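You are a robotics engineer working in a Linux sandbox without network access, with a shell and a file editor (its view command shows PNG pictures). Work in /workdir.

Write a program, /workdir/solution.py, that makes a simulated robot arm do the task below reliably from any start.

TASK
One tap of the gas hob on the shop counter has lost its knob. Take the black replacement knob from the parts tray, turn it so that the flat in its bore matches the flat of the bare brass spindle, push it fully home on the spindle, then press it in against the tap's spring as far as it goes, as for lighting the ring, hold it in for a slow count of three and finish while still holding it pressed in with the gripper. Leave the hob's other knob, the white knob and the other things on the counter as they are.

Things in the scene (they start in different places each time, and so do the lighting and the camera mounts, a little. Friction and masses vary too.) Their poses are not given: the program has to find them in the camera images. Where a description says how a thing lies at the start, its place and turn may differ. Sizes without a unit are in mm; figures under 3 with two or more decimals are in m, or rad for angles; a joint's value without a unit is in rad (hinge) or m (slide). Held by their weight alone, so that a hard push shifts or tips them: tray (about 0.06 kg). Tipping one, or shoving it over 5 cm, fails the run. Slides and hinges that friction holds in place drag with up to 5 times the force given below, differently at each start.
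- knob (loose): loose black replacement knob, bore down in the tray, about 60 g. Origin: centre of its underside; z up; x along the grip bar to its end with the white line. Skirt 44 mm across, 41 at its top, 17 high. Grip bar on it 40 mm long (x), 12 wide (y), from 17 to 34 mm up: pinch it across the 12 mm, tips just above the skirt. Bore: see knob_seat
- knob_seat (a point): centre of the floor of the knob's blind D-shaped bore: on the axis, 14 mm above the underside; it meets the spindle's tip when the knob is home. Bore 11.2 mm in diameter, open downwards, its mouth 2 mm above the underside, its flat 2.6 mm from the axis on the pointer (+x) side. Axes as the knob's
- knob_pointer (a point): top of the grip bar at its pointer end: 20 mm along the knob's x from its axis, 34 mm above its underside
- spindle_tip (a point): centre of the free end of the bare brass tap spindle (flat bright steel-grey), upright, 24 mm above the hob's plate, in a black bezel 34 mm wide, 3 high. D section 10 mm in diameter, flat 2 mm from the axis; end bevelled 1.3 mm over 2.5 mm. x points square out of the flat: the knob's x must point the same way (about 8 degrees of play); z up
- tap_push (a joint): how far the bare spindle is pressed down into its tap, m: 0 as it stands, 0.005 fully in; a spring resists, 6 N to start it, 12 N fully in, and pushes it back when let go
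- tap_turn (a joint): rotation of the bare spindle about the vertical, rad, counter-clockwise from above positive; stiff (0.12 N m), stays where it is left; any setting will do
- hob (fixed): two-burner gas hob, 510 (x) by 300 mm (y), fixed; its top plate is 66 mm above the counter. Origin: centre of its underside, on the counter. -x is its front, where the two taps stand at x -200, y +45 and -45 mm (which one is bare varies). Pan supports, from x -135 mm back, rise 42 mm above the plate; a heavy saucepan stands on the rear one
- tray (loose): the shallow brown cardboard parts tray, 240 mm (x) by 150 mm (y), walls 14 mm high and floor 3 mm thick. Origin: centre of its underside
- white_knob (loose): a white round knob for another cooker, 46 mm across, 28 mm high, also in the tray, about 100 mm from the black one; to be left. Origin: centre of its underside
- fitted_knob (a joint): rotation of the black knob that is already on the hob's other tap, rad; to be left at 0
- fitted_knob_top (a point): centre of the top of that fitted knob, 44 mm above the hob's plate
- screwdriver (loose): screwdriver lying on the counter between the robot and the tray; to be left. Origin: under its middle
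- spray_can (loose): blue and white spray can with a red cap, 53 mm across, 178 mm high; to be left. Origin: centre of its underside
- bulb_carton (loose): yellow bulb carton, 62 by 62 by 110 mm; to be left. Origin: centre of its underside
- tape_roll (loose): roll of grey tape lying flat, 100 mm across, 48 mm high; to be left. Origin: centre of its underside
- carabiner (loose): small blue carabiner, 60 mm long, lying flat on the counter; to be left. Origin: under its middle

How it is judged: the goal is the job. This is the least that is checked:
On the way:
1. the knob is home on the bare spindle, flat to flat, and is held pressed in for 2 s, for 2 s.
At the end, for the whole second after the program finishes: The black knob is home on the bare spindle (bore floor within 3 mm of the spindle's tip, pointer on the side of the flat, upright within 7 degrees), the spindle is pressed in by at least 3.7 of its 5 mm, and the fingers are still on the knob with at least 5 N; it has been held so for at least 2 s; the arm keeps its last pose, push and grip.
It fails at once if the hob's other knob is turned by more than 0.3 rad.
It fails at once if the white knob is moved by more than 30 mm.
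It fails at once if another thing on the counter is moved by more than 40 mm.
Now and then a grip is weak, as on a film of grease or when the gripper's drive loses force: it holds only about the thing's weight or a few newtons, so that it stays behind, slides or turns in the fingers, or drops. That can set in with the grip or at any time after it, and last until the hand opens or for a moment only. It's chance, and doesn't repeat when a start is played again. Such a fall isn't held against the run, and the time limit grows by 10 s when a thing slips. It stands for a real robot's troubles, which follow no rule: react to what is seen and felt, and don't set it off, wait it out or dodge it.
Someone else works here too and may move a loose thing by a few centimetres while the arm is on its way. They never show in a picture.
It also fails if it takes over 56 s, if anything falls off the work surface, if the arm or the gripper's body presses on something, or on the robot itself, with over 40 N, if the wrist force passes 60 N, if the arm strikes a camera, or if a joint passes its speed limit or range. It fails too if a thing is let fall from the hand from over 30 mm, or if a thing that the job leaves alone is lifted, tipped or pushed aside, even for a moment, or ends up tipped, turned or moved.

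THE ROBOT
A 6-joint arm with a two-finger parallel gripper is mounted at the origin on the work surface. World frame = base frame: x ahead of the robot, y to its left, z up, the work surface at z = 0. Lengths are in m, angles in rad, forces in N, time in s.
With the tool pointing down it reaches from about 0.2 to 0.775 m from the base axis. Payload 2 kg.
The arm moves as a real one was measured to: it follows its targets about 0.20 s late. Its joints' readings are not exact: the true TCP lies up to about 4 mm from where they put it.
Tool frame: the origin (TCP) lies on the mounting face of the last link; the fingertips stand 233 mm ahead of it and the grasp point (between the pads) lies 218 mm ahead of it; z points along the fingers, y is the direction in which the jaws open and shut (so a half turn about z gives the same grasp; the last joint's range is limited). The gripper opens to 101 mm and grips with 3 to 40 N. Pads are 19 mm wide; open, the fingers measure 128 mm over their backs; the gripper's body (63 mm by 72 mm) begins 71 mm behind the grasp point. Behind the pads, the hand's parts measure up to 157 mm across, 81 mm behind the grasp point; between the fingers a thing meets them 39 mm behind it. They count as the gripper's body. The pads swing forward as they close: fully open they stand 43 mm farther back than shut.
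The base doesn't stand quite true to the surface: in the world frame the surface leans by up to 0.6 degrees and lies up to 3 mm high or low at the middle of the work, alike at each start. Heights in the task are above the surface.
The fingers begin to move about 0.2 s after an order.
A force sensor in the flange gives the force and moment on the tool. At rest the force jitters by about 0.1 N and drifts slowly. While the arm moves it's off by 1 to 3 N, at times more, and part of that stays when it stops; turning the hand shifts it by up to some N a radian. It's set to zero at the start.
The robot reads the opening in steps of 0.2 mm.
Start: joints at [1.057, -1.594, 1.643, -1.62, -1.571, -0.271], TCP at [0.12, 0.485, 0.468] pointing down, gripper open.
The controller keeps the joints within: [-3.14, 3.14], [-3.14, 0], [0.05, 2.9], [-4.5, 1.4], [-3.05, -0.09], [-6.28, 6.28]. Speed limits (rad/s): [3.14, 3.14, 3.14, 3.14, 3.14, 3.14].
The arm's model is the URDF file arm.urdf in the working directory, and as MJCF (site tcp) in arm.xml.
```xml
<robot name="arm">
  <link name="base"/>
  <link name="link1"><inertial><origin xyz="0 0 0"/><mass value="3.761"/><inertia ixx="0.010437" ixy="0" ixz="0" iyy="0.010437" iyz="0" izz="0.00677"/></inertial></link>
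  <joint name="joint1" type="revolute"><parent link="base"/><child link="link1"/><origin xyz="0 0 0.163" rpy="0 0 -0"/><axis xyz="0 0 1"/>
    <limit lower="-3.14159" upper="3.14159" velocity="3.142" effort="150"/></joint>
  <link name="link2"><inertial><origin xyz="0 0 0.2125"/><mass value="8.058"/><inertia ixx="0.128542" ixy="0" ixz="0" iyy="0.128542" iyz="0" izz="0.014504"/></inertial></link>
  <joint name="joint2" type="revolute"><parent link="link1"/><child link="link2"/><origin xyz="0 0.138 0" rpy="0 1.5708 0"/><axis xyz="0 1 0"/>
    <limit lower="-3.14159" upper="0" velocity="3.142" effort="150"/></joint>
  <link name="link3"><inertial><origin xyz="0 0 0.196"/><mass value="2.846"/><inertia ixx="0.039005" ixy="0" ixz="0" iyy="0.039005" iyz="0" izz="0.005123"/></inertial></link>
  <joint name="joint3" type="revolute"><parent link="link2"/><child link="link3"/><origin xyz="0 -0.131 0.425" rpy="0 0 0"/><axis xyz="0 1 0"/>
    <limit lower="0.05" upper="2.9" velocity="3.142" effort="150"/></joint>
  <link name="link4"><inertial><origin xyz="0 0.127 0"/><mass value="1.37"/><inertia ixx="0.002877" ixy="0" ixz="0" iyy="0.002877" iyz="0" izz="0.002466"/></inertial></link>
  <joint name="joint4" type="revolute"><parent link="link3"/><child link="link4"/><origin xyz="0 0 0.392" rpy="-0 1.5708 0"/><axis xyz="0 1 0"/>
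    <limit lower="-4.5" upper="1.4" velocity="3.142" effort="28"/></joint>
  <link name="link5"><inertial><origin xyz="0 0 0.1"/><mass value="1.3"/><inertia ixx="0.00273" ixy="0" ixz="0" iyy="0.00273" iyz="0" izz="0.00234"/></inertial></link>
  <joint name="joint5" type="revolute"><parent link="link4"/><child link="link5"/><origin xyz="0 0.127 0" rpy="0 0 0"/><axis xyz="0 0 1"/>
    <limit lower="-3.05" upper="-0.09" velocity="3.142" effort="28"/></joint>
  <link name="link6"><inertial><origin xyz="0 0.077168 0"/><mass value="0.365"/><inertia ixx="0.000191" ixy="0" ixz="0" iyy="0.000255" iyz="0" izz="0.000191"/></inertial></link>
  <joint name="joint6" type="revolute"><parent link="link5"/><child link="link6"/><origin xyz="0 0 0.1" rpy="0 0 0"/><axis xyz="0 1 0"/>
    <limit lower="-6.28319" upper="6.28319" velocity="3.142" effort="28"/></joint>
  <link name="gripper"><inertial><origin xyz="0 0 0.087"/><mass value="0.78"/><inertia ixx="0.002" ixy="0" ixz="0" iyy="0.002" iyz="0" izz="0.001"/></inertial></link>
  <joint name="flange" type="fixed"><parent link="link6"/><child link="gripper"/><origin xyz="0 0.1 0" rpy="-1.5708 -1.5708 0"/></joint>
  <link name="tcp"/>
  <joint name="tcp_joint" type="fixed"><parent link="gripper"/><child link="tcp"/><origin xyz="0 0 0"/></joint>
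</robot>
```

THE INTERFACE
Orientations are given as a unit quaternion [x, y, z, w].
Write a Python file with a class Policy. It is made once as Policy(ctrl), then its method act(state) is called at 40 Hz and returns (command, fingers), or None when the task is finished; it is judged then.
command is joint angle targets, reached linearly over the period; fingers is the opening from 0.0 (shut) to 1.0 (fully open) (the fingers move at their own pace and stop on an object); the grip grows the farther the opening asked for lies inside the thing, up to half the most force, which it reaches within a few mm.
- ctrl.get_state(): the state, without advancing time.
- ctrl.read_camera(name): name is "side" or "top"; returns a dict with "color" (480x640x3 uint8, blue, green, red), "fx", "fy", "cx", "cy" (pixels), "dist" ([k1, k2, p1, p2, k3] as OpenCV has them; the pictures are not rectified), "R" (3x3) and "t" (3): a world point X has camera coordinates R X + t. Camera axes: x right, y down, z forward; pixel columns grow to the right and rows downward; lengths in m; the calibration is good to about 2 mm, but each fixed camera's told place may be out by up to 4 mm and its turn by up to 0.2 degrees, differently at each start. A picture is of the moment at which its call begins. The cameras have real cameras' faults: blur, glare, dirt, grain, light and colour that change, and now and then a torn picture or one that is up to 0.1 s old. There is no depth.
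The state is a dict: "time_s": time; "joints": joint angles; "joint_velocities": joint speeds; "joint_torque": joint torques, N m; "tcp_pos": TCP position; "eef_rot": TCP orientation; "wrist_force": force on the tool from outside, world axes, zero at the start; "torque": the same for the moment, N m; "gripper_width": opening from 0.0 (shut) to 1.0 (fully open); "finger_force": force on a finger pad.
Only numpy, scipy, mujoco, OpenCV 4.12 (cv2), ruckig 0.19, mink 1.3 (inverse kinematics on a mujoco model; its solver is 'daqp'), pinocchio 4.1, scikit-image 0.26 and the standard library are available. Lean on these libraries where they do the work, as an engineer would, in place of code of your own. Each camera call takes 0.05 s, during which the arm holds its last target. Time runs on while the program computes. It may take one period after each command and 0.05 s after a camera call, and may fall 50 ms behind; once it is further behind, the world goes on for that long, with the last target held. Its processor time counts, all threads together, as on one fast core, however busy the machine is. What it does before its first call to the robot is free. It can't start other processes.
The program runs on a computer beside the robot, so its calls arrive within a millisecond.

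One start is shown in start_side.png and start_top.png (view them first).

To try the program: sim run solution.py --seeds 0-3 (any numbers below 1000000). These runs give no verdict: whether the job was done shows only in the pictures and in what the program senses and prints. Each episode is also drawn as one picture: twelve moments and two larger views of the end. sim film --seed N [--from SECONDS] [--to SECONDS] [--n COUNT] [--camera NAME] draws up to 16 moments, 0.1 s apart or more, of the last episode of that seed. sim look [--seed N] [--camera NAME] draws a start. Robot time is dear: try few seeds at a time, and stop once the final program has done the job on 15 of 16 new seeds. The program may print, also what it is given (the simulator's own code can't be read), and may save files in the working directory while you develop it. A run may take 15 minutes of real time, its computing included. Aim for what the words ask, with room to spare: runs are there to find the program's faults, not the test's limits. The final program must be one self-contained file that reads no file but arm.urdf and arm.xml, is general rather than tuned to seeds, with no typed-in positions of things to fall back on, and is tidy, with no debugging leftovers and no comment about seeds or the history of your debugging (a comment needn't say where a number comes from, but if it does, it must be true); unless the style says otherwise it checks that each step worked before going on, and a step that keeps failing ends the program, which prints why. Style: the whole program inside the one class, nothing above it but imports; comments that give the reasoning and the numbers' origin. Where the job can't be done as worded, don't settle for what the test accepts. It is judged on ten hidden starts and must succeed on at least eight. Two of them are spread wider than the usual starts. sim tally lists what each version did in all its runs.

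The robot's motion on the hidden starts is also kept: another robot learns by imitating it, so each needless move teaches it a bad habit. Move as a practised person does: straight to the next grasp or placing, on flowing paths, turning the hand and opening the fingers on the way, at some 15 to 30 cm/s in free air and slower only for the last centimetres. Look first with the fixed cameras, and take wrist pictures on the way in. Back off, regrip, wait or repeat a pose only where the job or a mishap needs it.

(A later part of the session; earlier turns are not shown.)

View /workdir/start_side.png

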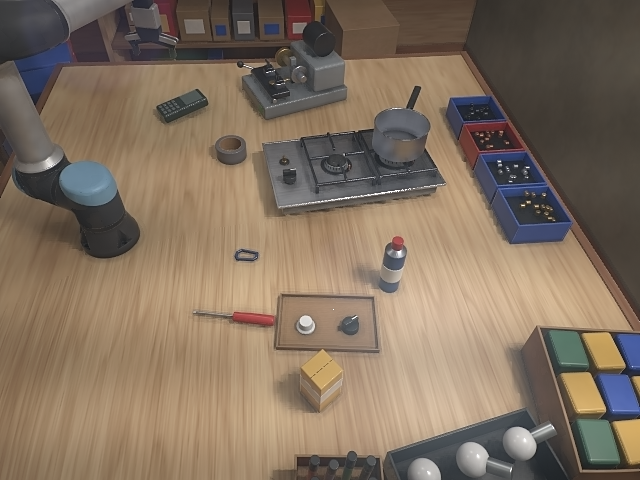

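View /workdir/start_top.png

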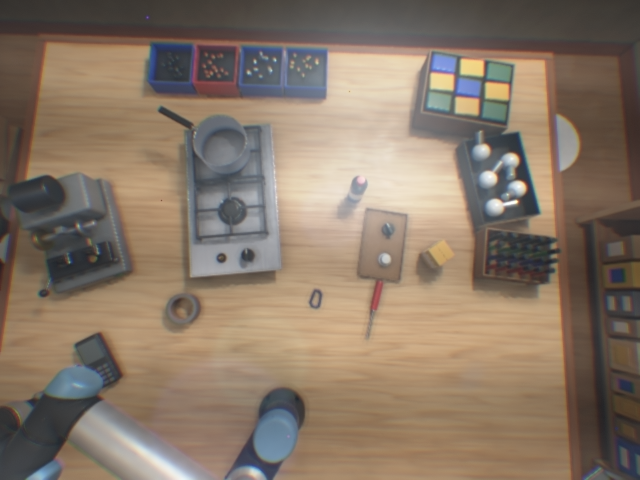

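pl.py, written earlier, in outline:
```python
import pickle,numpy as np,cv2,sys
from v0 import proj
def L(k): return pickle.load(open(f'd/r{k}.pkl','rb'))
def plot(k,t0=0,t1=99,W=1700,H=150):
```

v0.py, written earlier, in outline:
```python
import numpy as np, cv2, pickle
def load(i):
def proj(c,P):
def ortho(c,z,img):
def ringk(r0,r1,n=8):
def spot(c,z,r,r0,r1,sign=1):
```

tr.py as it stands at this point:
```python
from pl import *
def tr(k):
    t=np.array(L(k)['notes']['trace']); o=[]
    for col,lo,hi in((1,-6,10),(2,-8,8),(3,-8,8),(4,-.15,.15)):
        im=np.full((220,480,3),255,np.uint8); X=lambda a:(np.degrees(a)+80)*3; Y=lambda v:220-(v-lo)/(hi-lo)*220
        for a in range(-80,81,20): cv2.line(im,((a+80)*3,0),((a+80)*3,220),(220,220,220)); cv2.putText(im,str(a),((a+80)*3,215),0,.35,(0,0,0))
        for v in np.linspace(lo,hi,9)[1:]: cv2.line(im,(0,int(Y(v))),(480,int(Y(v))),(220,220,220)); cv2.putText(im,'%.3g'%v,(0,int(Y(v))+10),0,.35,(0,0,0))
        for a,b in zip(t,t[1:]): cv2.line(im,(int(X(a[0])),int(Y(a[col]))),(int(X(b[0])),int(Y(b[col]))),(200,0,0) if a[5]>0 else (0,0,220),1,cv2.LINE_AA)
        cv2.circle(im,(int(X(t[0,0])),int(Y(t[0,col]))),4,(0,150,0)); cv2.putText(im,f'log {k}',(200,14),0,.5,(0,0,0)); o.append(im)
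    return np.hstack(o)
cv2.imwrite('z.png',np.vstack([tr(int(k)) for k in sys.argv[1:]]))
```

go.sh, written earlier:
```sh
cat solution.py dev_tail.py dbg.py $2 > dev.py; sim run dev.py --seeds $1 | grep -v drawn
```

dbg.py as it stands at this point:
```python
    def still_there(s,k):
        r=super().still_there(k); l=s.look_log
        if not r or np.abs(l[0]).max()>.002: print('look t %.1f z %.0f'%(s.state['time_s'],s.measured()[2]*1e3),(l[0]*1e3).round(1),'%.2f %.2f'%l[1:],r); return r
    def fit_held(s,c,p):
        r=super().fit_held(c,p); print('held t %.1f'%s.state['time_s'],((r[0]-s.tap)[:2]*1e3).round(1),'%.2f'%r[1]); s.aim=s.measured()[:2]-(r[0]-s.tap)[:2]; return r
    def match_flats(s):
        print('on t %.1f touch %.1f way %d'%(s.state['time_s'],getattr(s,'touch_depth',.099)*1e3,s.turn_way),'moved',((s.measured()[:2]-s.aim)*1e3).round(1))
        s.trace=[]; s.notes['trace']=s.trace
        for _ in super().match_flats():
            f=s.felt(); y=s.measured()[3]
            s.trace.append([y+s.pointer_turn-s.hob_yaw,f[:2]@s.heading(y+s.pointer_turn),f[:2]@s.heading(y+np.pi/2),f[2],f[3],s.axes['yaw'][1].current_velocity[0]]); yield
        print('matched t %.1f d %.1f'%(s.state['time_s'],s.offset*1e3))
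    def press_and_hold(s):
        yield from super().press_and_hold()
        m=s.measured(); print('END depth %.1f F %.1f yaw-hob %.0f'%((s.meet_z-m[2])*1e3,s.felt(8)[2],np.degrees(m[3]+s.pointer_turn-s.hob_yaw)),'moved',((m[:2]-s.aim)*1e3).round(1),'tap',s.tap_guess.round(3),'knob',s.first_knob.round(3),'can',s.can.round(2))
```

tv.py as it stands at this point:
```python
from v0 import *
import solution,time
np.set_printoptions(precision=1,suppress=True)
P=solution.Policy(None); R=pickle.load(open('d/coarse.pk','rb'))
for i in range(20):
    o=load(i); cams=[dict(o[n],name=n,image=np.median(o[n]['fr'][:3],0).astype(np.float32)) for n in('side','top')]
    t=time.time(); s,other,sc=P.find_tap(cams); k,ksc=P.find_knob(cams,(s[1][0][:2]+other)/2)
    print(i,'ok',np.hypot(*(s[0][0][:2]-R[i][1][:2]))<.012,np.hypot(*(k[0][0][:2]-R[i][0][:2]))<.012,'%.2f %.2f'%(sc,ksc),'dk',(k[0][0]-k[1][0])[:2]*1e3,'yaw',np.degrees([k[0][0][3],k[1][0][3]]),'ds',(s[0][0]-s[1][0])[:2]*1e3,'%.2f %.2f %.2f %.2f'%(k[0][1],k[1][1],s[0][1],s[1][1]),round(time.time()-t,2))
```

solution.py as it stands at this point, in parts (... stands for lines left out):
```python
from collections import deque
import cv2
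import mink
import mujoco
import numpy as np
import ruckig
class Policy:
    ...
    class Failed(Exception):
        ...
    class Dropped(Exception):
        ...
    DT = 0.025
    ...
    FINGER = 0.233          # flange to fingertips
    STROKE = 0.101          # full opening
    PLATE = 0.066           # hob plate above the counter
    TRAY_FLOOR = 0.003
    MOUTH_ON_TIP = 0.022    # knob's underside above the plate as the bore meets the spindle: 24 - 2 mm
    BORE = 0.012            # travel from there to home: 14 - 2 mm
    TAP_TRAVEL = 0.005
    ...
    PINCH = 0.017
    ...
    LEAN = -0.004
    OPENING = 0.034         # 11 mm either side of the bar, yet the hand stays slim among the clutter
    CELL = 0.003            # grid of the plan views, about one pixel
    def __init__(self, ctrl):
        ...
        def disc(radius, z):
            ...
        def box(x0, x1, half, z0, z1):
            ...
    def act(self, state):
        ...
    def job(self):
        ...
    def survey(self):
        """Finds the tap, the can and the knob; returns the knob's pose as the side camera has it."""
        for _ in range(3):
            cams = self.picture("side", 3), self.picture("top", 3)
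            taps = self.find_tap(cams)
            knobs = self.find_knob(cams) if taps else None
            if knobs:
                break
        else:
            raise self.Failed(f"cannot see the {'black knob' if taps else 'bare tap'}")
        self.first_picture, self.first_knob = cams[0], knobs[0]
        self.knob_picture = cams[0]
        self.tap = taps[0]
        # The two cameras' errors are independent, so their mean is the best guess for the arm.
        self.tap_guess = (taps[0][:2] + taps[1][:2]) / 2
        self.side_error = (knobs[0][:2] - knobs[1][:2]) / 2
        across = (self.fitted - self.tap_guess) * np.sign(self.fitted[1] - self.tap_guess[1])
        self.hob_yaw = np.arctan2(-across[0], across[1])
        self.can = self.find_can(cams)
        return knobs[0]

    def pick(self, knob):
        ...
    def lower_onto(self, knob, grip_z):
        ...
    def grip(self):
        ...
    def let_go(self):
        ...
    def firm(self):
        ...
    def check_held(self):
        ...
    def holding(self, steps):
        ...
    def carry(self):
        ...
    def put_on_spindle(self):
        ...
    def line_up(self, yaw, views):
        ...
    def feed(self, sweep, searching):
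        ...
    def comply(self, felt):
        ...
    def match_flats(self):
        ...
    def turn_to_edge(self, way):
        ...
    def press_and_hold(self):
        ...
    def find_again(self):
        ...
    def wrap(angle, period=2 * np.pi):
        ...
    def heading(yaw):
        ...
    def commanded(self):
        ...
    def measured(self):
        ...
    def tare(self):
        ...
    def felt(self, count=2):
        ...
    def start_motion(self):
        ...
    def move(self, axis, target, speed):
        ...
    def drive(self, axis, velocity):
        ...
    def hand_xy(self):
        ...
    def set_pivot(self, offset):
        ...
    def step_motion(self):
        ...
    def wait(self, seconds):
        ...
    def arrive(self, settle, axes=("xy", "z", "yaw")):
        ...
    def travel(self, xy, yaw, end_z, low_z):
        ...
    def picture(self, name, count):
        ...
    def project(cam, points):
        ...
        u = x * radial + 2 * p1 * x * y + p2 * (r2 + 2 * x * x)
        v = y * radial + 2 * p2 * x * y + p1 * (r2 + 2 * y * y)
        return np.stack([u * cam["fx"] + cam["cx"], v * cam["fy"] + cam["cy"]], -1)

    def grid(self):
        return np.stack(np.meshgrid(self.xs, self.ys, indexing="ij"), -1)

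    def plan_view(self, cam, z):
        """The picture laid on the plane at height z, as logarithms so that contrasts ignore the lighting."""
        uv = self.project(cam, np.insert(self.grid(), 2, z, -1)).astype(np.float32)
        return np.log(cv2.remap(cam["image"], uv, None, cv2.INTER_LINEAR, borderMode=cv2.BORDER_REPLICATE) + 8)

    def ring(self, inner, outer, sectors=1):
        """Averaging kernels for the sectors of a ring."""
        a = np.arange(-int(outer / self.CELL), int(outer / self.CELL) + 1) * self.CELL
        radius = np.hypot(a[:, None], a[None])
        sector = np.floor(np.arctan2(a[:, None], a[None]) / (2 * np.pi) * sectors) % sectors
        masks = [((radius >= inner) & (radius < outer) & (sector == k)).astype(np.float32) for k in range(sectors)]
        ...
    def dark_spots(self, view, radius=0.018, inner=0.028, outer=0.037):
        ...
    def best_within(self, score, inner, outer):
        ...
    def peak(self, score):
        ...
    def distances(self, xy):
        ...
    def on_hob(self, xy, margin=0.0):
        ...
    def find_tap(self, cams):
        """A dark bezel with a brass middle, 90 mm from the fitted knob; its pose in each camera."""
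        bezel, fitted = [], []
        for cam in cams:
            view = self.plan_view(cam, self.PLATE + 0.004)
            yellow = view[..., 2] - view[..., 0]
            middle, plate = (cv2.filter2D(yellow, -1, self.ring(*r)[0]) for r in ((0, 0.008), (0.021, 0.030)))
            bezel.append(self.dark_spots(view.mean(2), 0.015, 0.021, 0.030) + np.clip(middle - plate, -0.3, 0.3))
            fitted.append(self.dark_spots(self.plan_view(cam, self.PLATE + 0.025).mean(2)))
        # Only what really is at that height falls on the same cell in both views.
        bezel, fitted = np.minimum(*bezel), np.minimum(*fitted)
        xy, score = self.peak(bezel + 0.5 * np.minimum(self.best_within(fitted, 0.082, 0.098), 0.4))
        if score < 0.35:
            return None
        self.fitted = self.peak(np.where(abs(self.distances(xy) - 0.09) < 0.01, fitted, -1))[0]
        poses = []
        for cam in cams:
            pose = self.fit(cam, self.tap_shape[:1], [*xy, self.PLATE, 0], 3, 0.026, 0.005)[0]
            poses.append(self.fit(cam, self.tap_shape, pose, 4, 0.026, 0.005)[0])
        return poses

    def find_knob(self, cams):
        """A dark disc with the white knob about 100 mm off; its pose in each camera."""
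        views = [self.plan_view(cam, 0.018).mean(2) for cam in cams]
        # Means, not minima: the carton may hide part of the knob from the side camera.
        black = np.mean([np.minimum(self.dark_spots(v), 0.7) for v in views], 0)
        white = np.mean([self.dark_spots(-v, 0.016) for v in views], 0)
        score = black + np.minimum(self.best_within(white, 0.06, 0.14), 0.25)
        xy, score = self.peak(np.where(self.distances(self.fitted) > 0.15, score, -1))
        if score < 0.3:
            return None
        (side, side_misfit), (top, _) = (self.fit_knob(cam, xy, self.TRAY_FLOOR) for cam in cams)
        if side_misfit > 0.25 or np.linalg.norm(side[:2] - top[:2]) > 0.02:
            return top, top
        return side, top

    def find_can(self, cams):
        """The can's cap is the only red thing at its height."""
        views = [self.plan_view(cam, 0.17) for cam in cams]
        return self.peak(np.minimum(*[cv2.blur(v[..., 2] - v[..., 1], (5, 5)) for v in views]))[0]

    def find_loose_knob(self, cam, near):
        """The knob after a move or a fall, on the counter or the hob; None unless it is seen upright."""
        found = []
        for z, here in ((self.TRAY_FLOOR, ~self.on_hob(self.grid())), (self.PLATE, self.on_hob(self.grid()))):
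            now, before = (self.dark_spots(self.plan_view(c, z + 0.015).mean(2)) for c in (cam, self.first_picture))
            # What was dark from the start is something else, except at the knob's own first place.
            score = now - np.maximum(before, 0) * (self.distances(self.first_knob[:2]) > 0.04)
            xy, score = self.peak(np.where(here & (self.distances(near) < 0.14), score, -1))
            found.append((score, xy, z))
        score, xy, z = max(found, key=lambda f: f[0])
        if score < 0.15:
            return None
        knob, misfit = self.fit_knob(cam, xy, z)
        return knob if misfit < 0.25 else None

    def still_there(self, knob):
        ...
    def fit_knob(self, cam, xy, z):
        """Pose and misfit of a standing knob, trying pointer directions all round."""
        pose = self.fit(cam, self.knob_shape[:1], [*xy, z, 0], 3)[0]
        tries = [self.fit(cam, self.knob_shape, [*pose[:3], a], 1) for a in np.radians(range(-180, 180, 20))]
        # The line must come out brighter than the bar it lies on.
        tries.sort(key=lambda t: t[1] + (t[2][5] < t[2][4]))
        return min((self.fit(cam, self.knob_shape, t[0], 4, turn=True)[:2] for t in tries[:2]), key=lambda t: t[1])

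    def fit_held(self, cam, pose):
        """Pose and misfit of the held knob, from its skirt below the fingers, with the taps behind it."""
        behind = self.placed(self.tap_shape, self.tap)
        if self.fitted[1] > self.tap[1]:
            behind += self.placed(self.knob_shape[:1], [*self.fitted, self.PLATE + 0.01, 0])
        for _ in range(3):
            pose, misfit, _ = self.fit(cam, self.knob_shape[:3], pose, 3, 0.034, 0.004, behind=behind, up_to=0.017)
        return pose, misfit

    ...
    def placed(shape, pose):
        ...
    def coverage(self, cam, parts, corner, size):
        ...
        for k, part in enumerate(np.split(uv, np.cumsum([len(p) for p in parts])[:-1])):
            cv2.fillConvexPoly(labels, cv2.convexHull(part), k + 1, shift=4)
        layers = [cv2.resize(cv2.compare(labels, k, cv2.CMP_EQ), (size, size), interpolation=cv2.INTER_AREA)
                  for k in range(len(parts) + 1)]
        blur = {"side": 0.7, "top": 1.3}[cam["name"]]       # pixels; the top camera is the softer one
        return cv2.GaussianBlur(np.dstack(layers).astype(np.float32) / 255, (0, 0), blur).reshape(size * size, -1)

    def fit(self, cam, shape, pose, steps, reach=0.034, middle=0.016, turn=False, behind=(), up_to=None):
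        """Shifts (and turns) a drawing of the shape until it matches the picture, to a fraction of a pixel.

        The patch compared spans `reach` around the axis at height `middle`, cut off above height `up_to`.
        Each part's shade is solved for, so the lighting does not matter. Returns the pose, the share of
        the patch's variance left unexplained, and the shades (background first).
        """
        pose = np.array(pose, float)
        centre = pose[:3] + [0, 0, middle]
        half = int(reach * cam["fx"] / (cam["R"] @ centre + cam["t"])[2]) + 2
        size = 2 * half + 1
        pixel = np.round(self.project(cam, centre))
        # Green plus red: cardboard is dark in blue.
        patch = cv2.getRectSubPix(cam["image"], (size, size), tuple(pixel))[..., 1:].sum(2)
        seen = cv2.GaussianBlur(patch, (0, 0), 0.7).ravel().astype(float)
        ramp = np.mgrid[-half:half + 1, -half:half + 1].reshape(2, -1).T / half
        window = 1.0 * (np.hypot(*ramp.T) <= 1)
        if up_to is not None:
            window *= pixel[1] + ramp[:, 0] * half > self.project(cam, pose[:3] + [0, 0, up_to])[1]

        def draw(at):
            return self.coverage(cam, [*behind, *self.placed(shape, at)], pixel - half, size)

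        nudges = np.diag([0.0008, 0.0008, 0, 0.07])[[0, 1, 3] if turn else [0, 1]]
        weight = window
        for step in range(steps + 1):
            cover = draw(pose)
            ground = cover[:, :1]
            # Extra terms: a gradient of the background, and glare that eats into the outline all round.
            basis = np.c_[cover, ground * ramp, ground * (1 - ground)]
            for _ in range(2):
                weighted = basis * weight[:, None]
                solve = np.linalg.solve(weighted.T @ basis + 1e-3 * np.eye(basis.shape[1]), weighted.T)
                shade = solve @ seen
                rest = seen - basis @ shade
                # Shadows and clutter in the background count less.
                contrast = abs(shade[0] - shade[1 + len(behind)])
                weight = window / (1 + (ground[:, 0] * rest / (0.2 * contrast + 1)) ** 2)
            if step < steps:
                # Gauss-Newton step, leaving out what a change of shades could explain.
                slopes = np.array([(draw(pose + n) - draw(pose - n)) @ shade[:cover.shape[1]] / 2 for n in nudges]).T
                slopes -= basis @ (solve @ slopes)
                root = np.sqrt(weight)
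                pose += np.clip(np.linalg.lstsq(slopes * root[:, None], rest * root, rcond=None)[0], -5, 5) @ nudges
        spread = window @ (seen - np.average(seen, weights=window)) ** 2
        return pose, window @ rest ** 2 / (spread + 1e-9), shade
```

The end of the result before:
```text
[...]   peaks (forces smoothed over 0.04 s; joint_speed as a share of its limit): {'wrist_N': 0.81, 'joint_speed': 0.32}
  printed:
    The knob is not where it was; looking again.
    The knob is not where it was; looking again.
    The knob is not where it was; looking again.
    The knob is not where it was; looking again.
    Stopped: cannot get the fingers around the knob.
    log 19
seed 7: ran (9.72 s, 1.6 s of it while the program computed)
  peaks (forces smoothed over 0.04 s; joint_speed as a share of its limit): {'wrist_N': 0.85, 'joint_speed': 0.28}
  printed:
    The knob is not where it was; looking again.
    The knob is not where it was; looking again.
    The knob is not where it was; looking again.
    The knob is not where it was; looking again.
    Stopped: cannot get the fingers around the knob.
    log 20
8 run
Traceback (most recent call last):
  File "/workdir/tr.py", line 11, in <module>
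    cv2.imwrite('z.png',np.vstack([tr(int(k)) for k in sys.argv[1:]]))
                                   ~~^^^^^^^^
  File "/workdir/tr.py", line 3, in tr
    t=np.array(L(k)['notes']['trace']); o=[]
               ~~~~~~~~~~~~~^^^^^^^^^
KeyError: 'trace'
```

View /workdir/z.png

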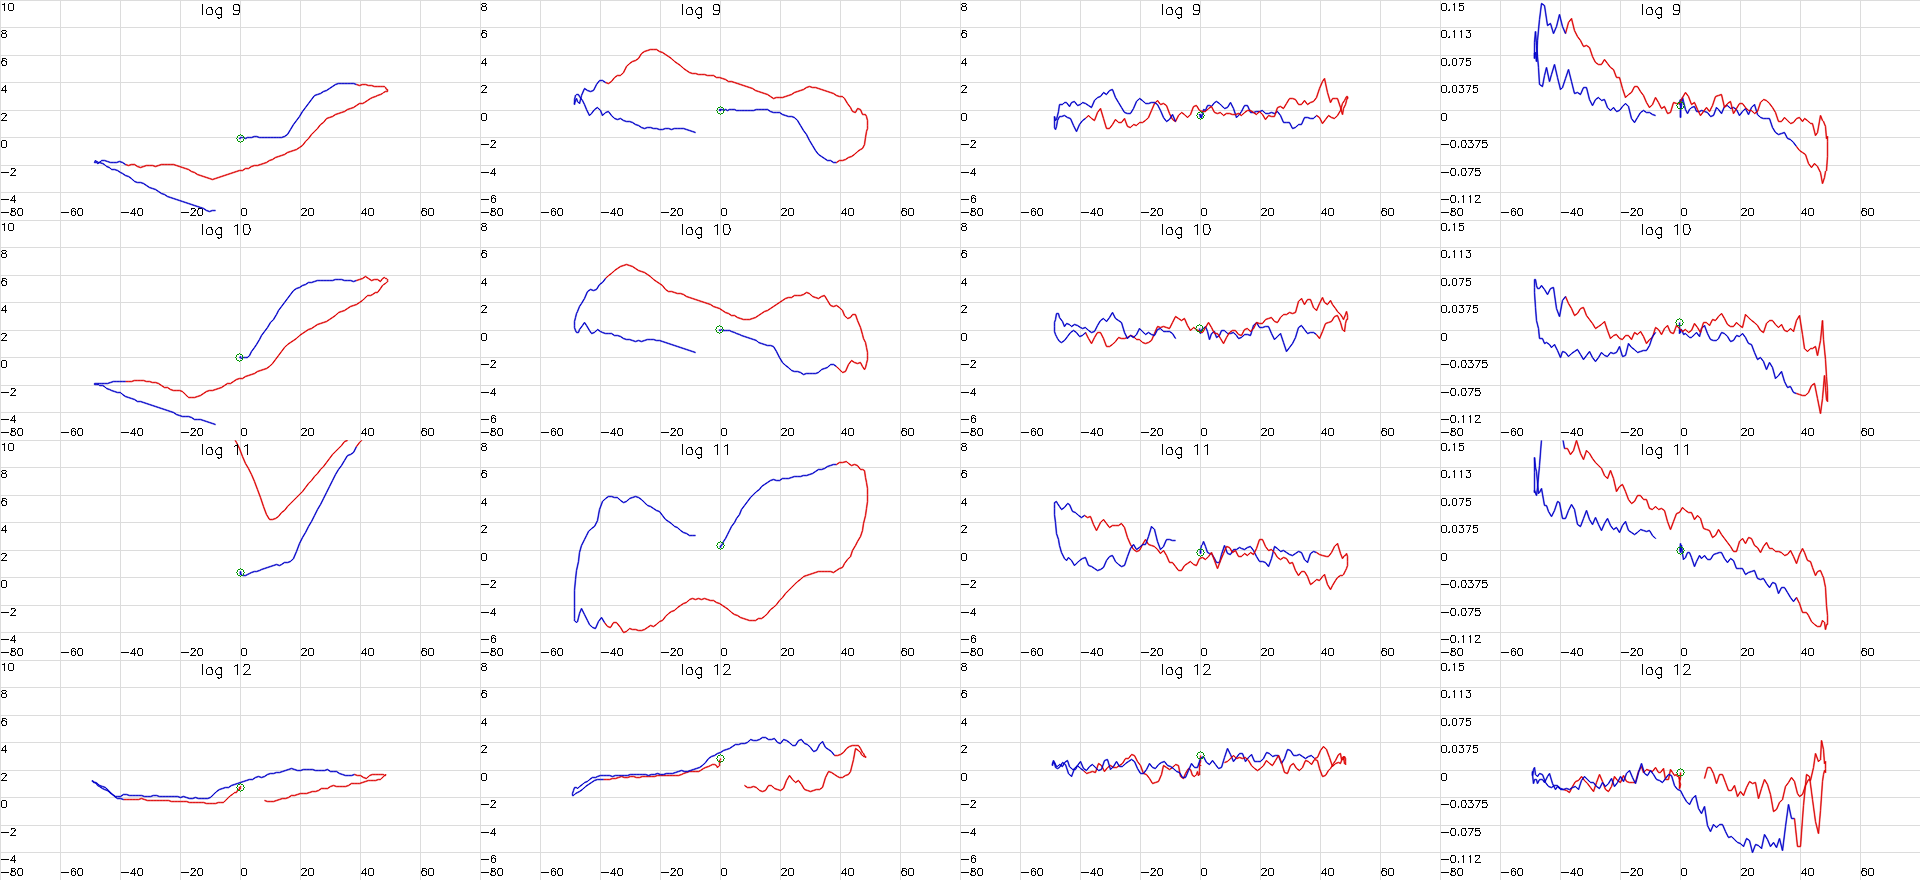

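```bash
cd /workdir; sed -i "s/'%.2f %.2f'%l\[1:\],r); return r/'%.2f %.2f'%l[1:],r)\n        return r/" dbg.py; cat > tf.py <<'E'
from pl import *
import solution
np.set_printoptions(precision=1,suppress=True)
T=[]
for k in range(13,21):
    P=solution.Policy(None); d=L(k); ps=[dict(p,image=p['image'].astype(np.float32)) for p in d['pics']]
    it=iter(ps); P.picture=lambda *a:next(it); k0=P.survey()
    p=ps[4]; ok=P.fit_knob; 
    def fk(*a):
        r=ok(*a); print('  ',(a[1]-k0[:2])*1e3,'%.2f'%r[1]); return r
    P.fit_knob=fk
    r=P.find_loose_knob(p,p['meas'][:2]); print(k,p['meas'][2],None if r is None else ((r-k0)[:3]*1e3,np.degrees(r[3]-k0[3])))
    u,v=proj(p,k0[:3]); T.append(cv2.resize(cv2.getRectSubPix(d['pics'][4]['image'],(80,120),(u,v-30)),None,fx=3,fy=3))
cv2.imwrite('z.png',np.hstack(T))
E
python tf.py
```

View /workdir/z.png

```text
   [ -1.3 -11.7] 0.26
13 0.12895727163396237 None
   [ -0.1 -11.9] 0.14
14 0.12865591342277932 (array([  1.4, -13.5,   0. ]), np.float64(-8.049329245399091))
   [ 1.2 -9.1] 0.02
15 0.12895786432228862 (array([-0.4, -0.4,  0. ]), np.float64(1.4468880600456404))
   [  0.6 -11.8] 0.19
16 0.12869919613113115 (array([ -3. , -11.3,   0. ]), np.float64(-191.889025078583))
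   [ 4.5 -6. ] 0.08
17 0.12867669330902318 (array([0., 0., 0.]), np.float64(-0.7356684828640642))
   [ -0.7 -11.3] 0.09
18 0.12896737404753614 (array([ -0.9, -10.3,   0. ]), np.float64(167.43466548929516))
   [  2.4 -11.9] 0.07
19 0.12865027291986675 (array([-0.1,  0. ,  0. ]), np.float64(0.16929183110459026))
   [-5.5 -8. ] 0.07
20 0.12867554179615281 (array([-0.,  0.,  0.]), np.float64(-0.2008212312063228))
```

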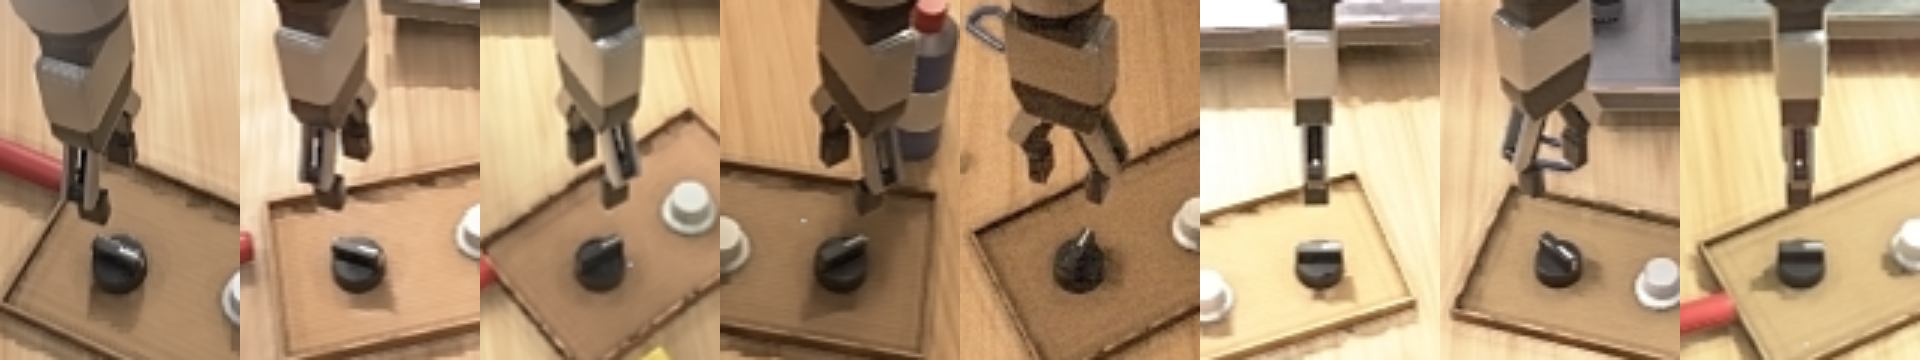

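```bash
cd /workdir; cat > ed.py <<'E'
s=open('solution.py').read()
def rep(a,b):
    global s
    assert s.count(a)==1,(a,s.count(a)); s=s.replace(a,b)
def between(a,b,new):
    global s
    i=s.index(a); j=s.index(b,i); s=s[:i]+new+s[j:]
def save(): open('solution.py','w').write(s)
E
python - <<'E'
from ed import *
between("    def plan_view(","    def ring(",'''    def plan_view(self, cam, z, grid=None):
        """The picture laid on the plane at height z, as logarithms so that contrasts ignore the lighting."""
        uv = self.project(cam, np.insert(self.grid() if grid is None else grid, 2, z, -1)).astype(np.float32)
        return np.log(cv2.remap(cam["image"], uv, None, cv2.INTER_LINEAR, borderMode=cv2.BORDER_REPLICATE) + 8)

    def darkest_near(self, cam, xy, z, radius):
        """Middle of the darkest disc within 15 mm, as one camera has it: a start for fitting a shape."""
        steps = np.arange(-15, 16) * self.CELL
        grid = xy + np.stack(np.meshgrid(steps, steps, indexing="ij"), -1)
        shade = cv2.filter2D(self.plan_view(cam, z, grid).mean(2), -1, self.ring(0, radius)[0])
        shade[np.linalg.norm(grid - xy, axis=-1) > 0.0151] = np.inf
        return grid.reshape(-1, 2)[np.argmin(shade)]

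''')
rep("        pose = self.fit(cam, self.knob_shape[:1], [*xy, z, 0], 3)[0]\n","        pose = np.r_[self.darkest_near(cam, xy, z + 0.013, 0.027), z]\n")
rep("[*pose[:3], a], 1)","[*pose, a], 2)")
rep("range(-180, 180, 20)","range(-180, 180, 24)")
rep("            pose = self.fit(cam, self.tap_shape[:1], [*xy, self.PLATE, 0], 3, 0.026, 0.005)[0]\n","            start = self.darkest_near(cam, xy, self.PLATE + 0.002, 0.02)\n            pose = self.fit(cam, self.tap_shape[:1], [*start, self.PLATE, 0], 3, 0.026, 0.005)[0]\n")
save()
E
cat > tv.py <<'E'
from v0 import *
import solution,time
np.set_printoptions(precision=1,suppress=True)
R=pickle.load(open('d/coarse.pk','rb'))
for i in range(20):
    P=solution.Policy(None); o=load(i); cams={n:dict(o[n],name=n,image=np.median(o[n]['fr'][:3],0).astype(np.float32)) for n in('side','top')}
    P.picture=lambda n,c:cams[n]; t=time.time(); k=P.survey(); t=time.time()-t
    r=P.find_loose_knob(cams['side'],k[:2]+.03)
    print(i,'ds',(P.tap[:2]-P.tap_guess)*2e3,'dk',P.side_error*2e3,'yaw %.0f hob %.0f'%(np.degrees(k[3]),np.degrees(P.hob_yaw)),'can',P.can*1e3,'re',(r-k)*[1e3,1e3,1e3,57],round(t,2))
E
export OMP_NUM_THREADS=1; python tf.py | grep -v '^  '; python tv.py
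```

```text
13 0.12895727163396237 None
14 0.12865591342277932 (array([-0. , -0.3,  0. ]), np.float64(-1.0889163531165642))
15 0.12895786432228862 (array([-0.3, -0.2,  0. ]), np.float64(0.25232945954024055))
16 0.12869919613113115 (array([-0. , -0.1,  0. ]), np.float64(0.8258756478230097))
17 0.12867669330902318 (array([ 0.3, -0.1,  0. ]), np.float64(1.2457715278852421))
18 0.12896737404753614 (array([ 0. , -0.1,  0. ]), np.float64(0.17459422167230754))
19 0.12865027291986675 (array([-0.1, -0. ,  0. ]), np.float64(0.0699877452870967))
20 0.12867554179615281 (array([-0.1, -0. ,  0. ]), np.float64(-0.08132705659036628))
0 ds [-4.  -4.9] dk [ -1.9 -14.8] yaw 147 hob -15 can [ 756. -248.] re [0. 0. 0. 0.] 0.61
1 ds [  5.2 -14.5] dk [  2.8 -10.8] yaw 22 hob -9 can [ 786. -251.] re [0. 0. 0. 0.] 0.58
2 ds [-0.8 -1.5] dk [1.5 3. ] yaw -25 hob -11 can [ 756. -257.] re [0. 0. 0. 0.] 0.59
3 ds [ 2.1 -7.8] dk [-1.1 -4.6] yaw -174 hob 2 can [ 675. -257.] re [0. 0. 0. 0.] 0.59
4 ds [-0.5 -1.9] dk [ 0.8 -1.3] yaw 65 hob -13 can [ 738. -173.] re [0. 0. 0. 0.] 0.58
5 ds [ 0.  -0.8] dk [  0.1 -10.2] yaw 168 hob -7 can [ 675. -236.] re [0. 0. 0. 0.] 0.58
6 ds [ 5.4 -1.4] dk [2.4 1.8] yaw -49 hob -1 can [ 720. -200.] re [0. 0. 0. 0.] 0.59
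7 ds [-0.7 -0.3] dk [0.8 1.9] yaw -5 hob -8 can [ 849. -224.] re [0. 0. 0. 0.] 0.59
8 ds [-0.5 -9.1] dk [-2.5 -5. ] yaw -32 hob 10 can [ 687. -203.] re [0. 0. 0. 0.] 0.58
9 ds [-9.9 -2.1] dk [-7.9 -9.4] yaw 140 hob 5 can [ 693. -224.] re [0. 0. 0. 0.] 0.58
10 ds [-1.6  5.1] dk [-1.4  4.5] yaw 46 hob -9 can [ 705. -209.] re [0. 0. 0. 0.] 0.57
11 ds [5.2 0.6] dk [ 7.6 -3.1] yaw 13 hob -11 can [ 714. -212.] re [0. 0. 0. 0.] 0.58
12 ds [-6.4 -2.8] dk [-3.3 -6.3] yaw -29 hob -9 can [ 690. -269.] re [0. 0. 0. 0.] 0.57
13 ds [-5.6 -3.1] dk [ -6.4 -11.6] yaw -164 hob -5 can [ 696. -251.] re [0. 0. 0. 0.] 0.59
14 ds [  1.6 -10.8] dk [ 3.5 -8.9] yaw -15 hob 10 can [ 672. -251.] re [0. 0. 0. 0.] 0.58
15 ds [ 0.6 -7.5] dk [ 0.2 -3.8] yaw 15 hob 5 can [ 747. -206.] re [0. 0. 0. 0.] 0.6
16 ds [ 1.4 -2.9] dk [ 3.7 -4.7] yaw -38 hob -4 can [ 714. -206.] re [0. 0. 0. 0.] 0.61
17 ds [ 4.  -8.8] dk [ 4.2 -7.8] yaw -6 hob -4 can [ 711. -224.] re [0. 0. 0. 0.] 0.62
18 ds [-0.6  4.8] dk [0.8 2. ] yaw 50 hob -12 can [ 849. -215.] re [0. 0. 0. 0.] 0.6
19 ds [-0.2 -5.7] dk [-2.1 -8.5] yaw -40 hob -12 can [ 732. -176.] re [0. 0. 0. 0.] 0.64
```

```bash
cd /workdir; python - <<'E'
from ed import *
between("    def plan_view(","    def ring(",'''    def plan_view(self, cam, z):
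        """The picture laid on the plane at height z, as logarithms so that contrasts ignore the lighting."""
        uv = self.project(cam, np.insert(self.grid(), 2, z, -1)).astype(np.float32)
        return np.log(cv2.remap(cam["image"], uv, None, cv2.INTER_LINEAR, borderMode=cv2.BORDER_REPLICATE) + 8)

''')
between("        poses = []\n","    def find_knob",'''        starts = [self.match(cam, self.tap_shape, [1, 0.3, 0.7, 0.7], [*xy, self.PLATE, 0], 0.022)[1] for cam in cams]
        return [self.fit(cam, self.tap_shape, start, 5, 0.026, 0.005)[0] for cam, start in zip(cams, starts)]

''')
between("        pose = np.r_[self.darkest_near","    def fit_held",'''        shades = [1, 0.2, 0.3, 0.15, 0.4, 1.2]
        matches = [self.match(cam, self.knob_shape, shades, [*xy, z, yaw], 0.04)
                   for yaw in np.radians(range(-180, 180, 10))]
        start = max(matches, key=lambda m: m[0])[1]
        return self.fit(cam, self.knob_shape, start, 6, turn=True)

''')
rep('''    def fit(self, cam''','''    def patch(self, cam, pixel, size):
        """Brightness around a pixel, as green plus red (cardboard is dark in blue), sharpening undone."""
        return cv2.GaussianBlur(cv2.getRectSubPix(cam["image"], (size, size), tuple(pixel))[..., 1:].sum(2), (0, 0), 0.7)

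    def match(self, cam, shape, shades, pose, reach):
        """Slides a drawing of the shape, in typical shades, over the picture; the best score and its pose."""
        pose, slack = np.array(pose, float), 6
        centre = pose[:3] + [0, 0, reach / 3]
        half = int(reach * cam["fx"] / (cam["R"] @ centre + cam["t"])[2])
        size = 2 * half + 1
        pixel = np.round(self.project(cam, centre))
        drawing = self.coverage(cam, self.placed(shape, pose), pixel - half, size) @ np.float32(shades)
        scores = cv2.matchTemplate(self.patch(cam, pixel, size + 2 * slack), drawing.reshape(size, size),
                                   cv2.TM_CCOEFF_NORMED)
        _, score, _, best = cv2.minMaxLoc(scores)
        per_mm = self.project(cam, centre + np.eye(3)[:2] / 1000) - self.project(cam, centre)
        pose[:2] += np.linalg.solve(per_mm.T, np.subtract(best, slack)) / 1000
        return score, pose

    def fit(self, cam''')
between("        # Green plus red: card","        ramp =","        seen = self.patch(cam, pixel, size).ravel().astype(float)\n")
rep("""Returns the pose, the share of
        the patch's variance left unexplained, and the shades (background first).""","""Returns the pose and the misfit:
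        the share of the patch's variance left unexplained.""")
rep("(spread + 1e-9), shade","(spread + 1e-9)")
rep("pose, misfit, _ = self.fit","pose, misfit = self.fit")
save()
E
export OMP_NUM_THREADS=1; python tf.py ; python tv.py
```

```text
   [ -1.4 -11.8] 0.14
13 0.12895727163396237 (array([-0.,  0.,  0.]), np.float64(0.13090091061777687))
   [ -0.1 -12. ] 0.08
14 0.12865591342277932 (array([ 0. , -0.4,  0. ]), np.float64(0.7731366172253578))
   [ 1.2 -9.1] 0.02
15 0.12895786432228862 (array([-0.3, -0.3,  0. ]), np.float64(0.6909296218863267))
   [  0.5 -11.8] 0.13
16 0.12869919613113115 (array([-0.2, -0.2,  0. ]), np.float64(0.27992853344973023))
   [ 4.5 -6.1] 0.07
17 0.12867669330902318 (array([-0.1, -0.1,  0. ]), np.float64(-1.40950301590913))
   [ -0.6 -11.3] 0.06
18 0.12896737404753614 (array([ 0.1, -0. ,  0. ]), np.float64(-0.31562346390615253))
   [  2.4 -12. ] 0.07
19 0.12865027291986675 (array([-0. , -0.1,  0. ]), np.float64(0.2730524227051154))
   [-5.6 -8. ] 0.07
20 0.12867554179615281 (array([-0.1, -0. ,  0. ]), np.float64(-0.10314972235173156))
0 ds [-3.9 -4.8] dk [-3.6 -1.3] yaw -24 hob -15 can [ 756. -248.] re [-0.   0.   0.   0.2] 0.46
1 ds [  5.1 -14.6] dk [  2.8 -11.1] yaw 23 hob -9 can [ 786. -251.] re [-0. -0.  0. -0.] 0.46
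2 ds [-0.8 -1.6] dk [1.2 3.5] yaw -27 hob -11 can [ 756. -257.] re [-0.   0.   0.   0.2] 0.46
3 ds [ 2.1 -7.8] dk [-0.9 -2.5] yaw 23 hob 2 can [ 675. -257.] re [ 0.  -0.   0.  -0.3] 0.46
4 ds [-0.6 -2.1] dk [ 0.3 -0.7] yaw 63 hob -13 can [ 738. -173.] re [-0.1 -0.   0.  -0.6] 0.47
5 ds [ 0.  -0.9] dk [0.6 1.6] yaw -7 hob -7 can [ 675. -236.] re [ 0.1  0.   0.  -0. ] 0.46
6 ds [ 5.4 -1.3] dk [2.5 1.4] yaw -49 hob -1 can [ 720. -200.] re [-0.  0.  0.  0.] 0.46
7 ds [-0.8 -0.4] dk [1.1 2. ] yaw -6 hob -8 can [ 849. -224.] re [-0.  -0.   0.  -0.1] 0.46
8 ds [-0.5 -9.2] dk [-2.2 -5.2] yaw -32 hob 10 can [ 687. -203.] re [ 0.  -0.   0.  -0.2] 0.47
9 ds [-9.9 -2.1] dk [-7.9  1.4] yaw 1 hob 5 can [ 693. -224.] re [-0.  0.  0.  0.] 0.47
10 ds [-1.6  5. ] dk [-1.1  4.2] yaw 45 hob -9 can [ 705. -209.] re [-0.   0.   0.  -0.1] 0.46
11 ds [5.3 0.4] dk [ 6.2 -1.6] yaw 13 hob -11 can [ 714. -212.] re [-0.  -0.   0.  -0.1] 0.46
12 ds [-6.4 -2.8] dk [-3.6 -5.9] yaw -29 hob -9 can [ 690. -269.] re [ 0.   0.   0.  -0.1] 0.46
13 ds [-5.6 -3.1] dk [-5.3  1.1] yaw 192 hob -5 can [ 696. -251.] re [ 0.1 -0.5  0.  -3.4] 0.49
14 ds [  1.6 -10.8] dk [ 3.4 -8.6] yaw -15 hob 10 can [ 672. -251.] re [ 0.   0.   0.  -0.1] 0.47
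15 ds [ 0.6 -7.5] dk [ 0.3 -3.8] yaw 15 hob 5 can [ 747. -206.] re [0.  0.  0.  0.1] 0.47
16 ds [ 1.5 -2.9] dk [ 4.2 -6.2] yaw -37 hob -4 can [ 714. -206.] re [0.  0.1 0.  0.6] 0.47
17 ds [ 4.  -8.9] dk [ 4.1 -5.4] yaw -20 hob -4 can [ 711. -224.] re [ 0.   0.   0.  -0.1] 0.48
18 ds [-0.6  4.7] dk [0.7 2. ] yaw 49 hob -12 can [ 849. -215.] re [0.  0.  0.  0.1] 0.47
19 ds [-0.2 -5.7] dk [  0.2 -14.7] yaw -40 hob -12 can [ 732. -176.] re [-0.  -0.   0.   0.1] 0.47
```

```bash
cd /workdir; python - <<'E'
from ed import *
between("        (side, side_misfit), (top, _)","    def find_can",'''        (side, side_misfit), (top, _) = (self.fit_knob(cam, xy, self.TRAY_FLOOR) for cam in cams)
        # The cameras disagree about the knob much as they do about the tap, which is the easier target.
        usual = 2 * (self.tap[:2] - self.tap_guess)
        if side_misfit > 0.25 or np.linalg.norm(side[:2] - top[:2] - usual) > 0.015:
            side = top + [*usual, 0, 0]
        self.side_error = (usual + np.clip(side[:2] - top[:2] - usual, -0.004, 0.004)) / 2
        top[3] = side[3]
        # Glare on the bar can drown the white line in one camera, so both vote on which end it is.
        if self.line_ahead(cams[0], side) + self.line_ahead(cams[1], top) < 0:
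            side[3] += np.pi
        return side

    def line_ahead(self, cam, knob):
        """How much brighter the middle of the bar's top is at the supposed pointer end than at the other."""
        ends = self.placed([np.array([[x * way, 0, 0.034] for x in (0.006, 0.009, 0.012, 0.015)]) for way in (1, -1)], knob)
        uv = self.project(cam, np.array(ends)).astype(np.float32)
        ahead, behind = np.log(cv2.remap(cam["image"], uv, None, cv2.INTER_LINEAR).mean((1, 2)) + 8)
        return ahead - behind

''')
rep('"""A dark disc with the white knob about 100 mm off; its pose in each camera."""','"""A dark disc with the white knob about 100 mm off; its pose as the side camera has it."""')
between("            taps = self.find_tap(cams)","    def pick",'''            tap_seen = self.find_tap(cams)
            knob = self.find_knob(cams) if tap_seen else None
            if knob is not None:
                self.first_picture = self.knob_picture = cams[0]
                self.first_knob = knob
                self.can = self.find_can(cams)
                return knob
        raise self.Failed(f"cannot see the {'black knob' if tap_seen else 'bare tap'}")

''')
between("        return [self.fit(cam, self.tap_shape, start","    def find_knob",'''        self.tap, from_top = (self.fit(cam, self.tap_shape, s, 5, 0.026, 0.005)[0] for cam, s in zip(cams, starts))
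        # The two cameras' errors are independent, so their mean is the best guess for the arm.
        self.tap_guess = (self.tap[:2] + from_top[:2]) / 2
        across = (self.fitted - self.tap_guess) * np.sign(self.fitted[1] - self.tap_guess[1])
        self.hob_yaw = np.arctan2(-across[0], across[1])
        return True

''')
rep("""        if score < 0.35:
            return None""","""        if score < 0.35:
            return False""")
rep('"""A dark bezel with a brass middle, 90 mm from the fitted knob; its pose in each camera."""','"""Locates the taps: a dark bezel with a brass middle, 90 mm from the fitted knob."""')
rep("        return knob if misfit < 0.25 else None","        if self.line_ahead(cam, knob) < 0:\n            knob[3] += np.pi\n        return knob if misfit < 0.25 else None")
save()
E
cat >> tv.py <<'E'
    print('     votes %.2f %.2f'%(P.line_ahead(cams['side'],k),P.line_ahead(cams['top'],k-[*(2*P.side_error),0,0])))
E
export OMP_NUM_THREADS=1; python tv.py | paste - - ; sh go.sh 0-3; python tr.py 21 22 23 24
```

View /workdir/z.png

```text
0 ds [-3.9 -4.8] dk [-3.6 -1.3] yaw -24 hob -15 can [ 756. -248.] re [-0.   0.   0.   0.2] 0.47	     votes 0.47 0.55
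1 ds [  5.1 -14.6] dk [  2.8 -11.1] yaw 23 hob -9 can [ 786. -251.] re [-0. -0.  0. -0.] 0.46	     votes 0.91 0.69
2 ds [-0.8 -1.6] dk [1.2 2.4] yaw -27 hob -11 can [ 756. -257.] re [-0.   0.   0.   0.2] 0.47	     votes 0.97 1.00
3 ds [ 2.1 -7.8] dk [-0.9 -3.8] yaw 23 hob 2 can [ 675. -257.] re [ 0.  -0.   0.  -0.3] 0.47	     votes 0.72 0.48
4 ds [-0.6 -2.1] dk [ 0.3 -0.7] yaw 63 hob -13 can [ 738. -173.] re [-0.1 -0.   0.  -0.6] 0.47	     votes 1.02 0.67
5 ds [ 0.  -0.9] dk [0.6 1.6] yaw -7 hob -7 can [ 675. -236.] re [ 0.1  0.   0.  -0. ] 0.46	     votes 0.37 0.65
6 ds [ 5.4 -1.3] dk [2.5 1.4] yaw -49 hob -1 can [ 720. -200.] re [-0.  0.  0.  0.] 0.46	     votes 1.29 0.38
7 ds [-0.8 -0.4] dk [1.1 2. ] yaw -6 hob -8 can [ 849. -224.] re [-0.  -0.   0.  -0.1] 0.47	     votes 0.75 0.62
8 ds [-0.5 -9.2] dk [-2.2 -5.2] yaw -32 hob 10 can [ 687. -203.] re [ 0.  -0.   0.  -0.2] 0.46	     votes 0.95 0.61
9 ds [-9.9 -2.1] dk [-7.9  1.4] yaw 1 hob 5 can [ 693. -224.] re [-0.  0.  0.  0.] 0.47	     votes 0.80 0.54
10 ds [-1.6  5. ] dk [-1.1  4.2] yaw 45 hob -9 can [ 705. -209.] re [-0.   0.   0.  -0.1] 0.46	     votes 0.75 0.84
11 ds [5.3 0.4] dk [ 6.2 -1.6] yaw 13 hob -11 can [ 714. -212.] re [-0.  -0.   0.  -0.1] 0.47	     votes 0.93 0.33
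12 ds [-6.4 -2.8] dk [-3.6 -5.9] yaw -29 hob -9 can [ 690. -269.] re [ 0.   0.   0.  -0.1] 0.47	     votes 1.01 0.42
13 ds [-5.6 -3.1] dk [-5.3  0.9] yaw 372 hob -5 can [ 696. -251.] re [ 0.1 -0.5  0.  -3.4] 0.48	     votes 0.43 0.50
14 ds [  1.6 -10.8] dk [ 3.4 -8.6] yaw -15 hob 10 can [ 672. -251.] re [ 0.   0.   0.  -0.1] 0.47	     votes 0.82 0.58
15 ds [ 0.6 -7.5] dk [ 0.3 -3.8] yaw 15 hob 5 can [ 747. -206.] re [0.  0.  0.  0.1] 0.48	     votes 0.99 0.38
16 ds [ 1.5 -2.9] dk [ 4.2 -6.2] yaw -37 hob -4 can [ 714. -206.] re [0.  0.1 0.  0.6] 0.47	     votes 0.97 0.52
17 ds [ 4.  -8.9] dk [ 4.1 -5.4] yaw -20 hob -4 can [ 711. -224.] re [ 0.   0.   0.  -0.1] 0.48	     votes 0.65 0.76
18 ds [-0.6  4.7] dk [0.7 2. ] yaw 49 hob -12 can [ 849. -215.] re [0.  0.  0.  0.1] 0.47	     votes 0.64 0.60
19 ds [-0.2 -5.7] dk [ 0.2 -9.7] yaw -40 hob -12 can [ 732. -176.] re [-0.  -0.   0.   0.1] 0.47	     votes 1.04 0.23
seed 0: ran (19.42 s, 0.45 s of it while the program computed)
  peaks (forces smoothed over 0.04 s; joint_speed as a share of its limit): {'wrist_N': 19.4, 'joint_speed': 0.38}
  printed:
    held t 8.6 [ 1.1 -1.6] 0.04
    on t 10.4 touch 99.0 way 0 moved [0.7 0.7]
    matched t 13.3 d -0.8
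    END depth 17.6 F 18.4 yaw-hob -23 moved [0.5 0.7] tap [0.47  0.008] knob [ 0.384 -0.329  0.003 -0.423] can [ 0.76 -0.25]
    The knob is home on the spindle and held pressed in.
    log 22
seed 1: ran (23.05 s, 0.65 s of it while the program computed)
  peaks (forces smoothed over 0.04 s; joint_speed as a share of its limit): {'wrist_N': 19.15, 'joint_speed': 0.31}
  printed:
    The knob is not in the fingers; looking for it.
    held t 12.6 [ 2.3 -2.7] 0.05
    on t 14.4 touch 99.0 way 0 moved [-0.  0.]
    matched t 17.1 d 1.5
    END depth 17.4 F 17.7 yaw-hob -5 moved [-0.1  0.1] tap [0.497 0.081] knob [ 0.551 -0.32   0.003  0.396] can [ 0.79 -0.25]
    The knob is home on the spindle and held pressed in.
    log 24
seed 2: ran (20.66 s, 0.46 s of it while the program computed)
  peaks (forces smoothed over 0.04 s; joint_speed as a share of its limit): {'wrist_N': 18.66, 'joint_speed': 0.4}
  printed:
    held t 9.5 [ 1.5 -0.6] 0.02
    on t 11.3 touch 99.0 way 0 moved [0.1 0.3]
    matched t 14.6 d -4.1
    END depth 17.4 F 17.8 yaw-hob 8 moved [0.2 0.9] tap [0.457 0.104] knob [ 0.388 -0.422  0.003 -0.461] can [ 0.76 -0.26]
    The knob is home on the spindle and held pressed in.
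    log 23
seed 3: ran (20.89 s, 0.47 s of it while the program computed)
  peaks (forces smoothed over 0.04 s; joint_speed as a share of its limit): {'wrist_N': 19.22, 'joint_speed': 0.29}
  printed:
    held t 9.6 [ 3.5 -6.4] 0.08
    on t 11.4 touch 99.0 way 0 moved [-0.3  1.2]
    matched t 14.9 d 0.5
    END depth 17.2 F 18.4 yaw-hob 4 moved [-0.4  1.4] tap [0.429 0.16 ] knob [ 0.594 -0.368  0.003  0.39 ] can [ 0.68 -0.26]
    The knob is home on the spindle and held pressed in.
    log 21
4 run
```

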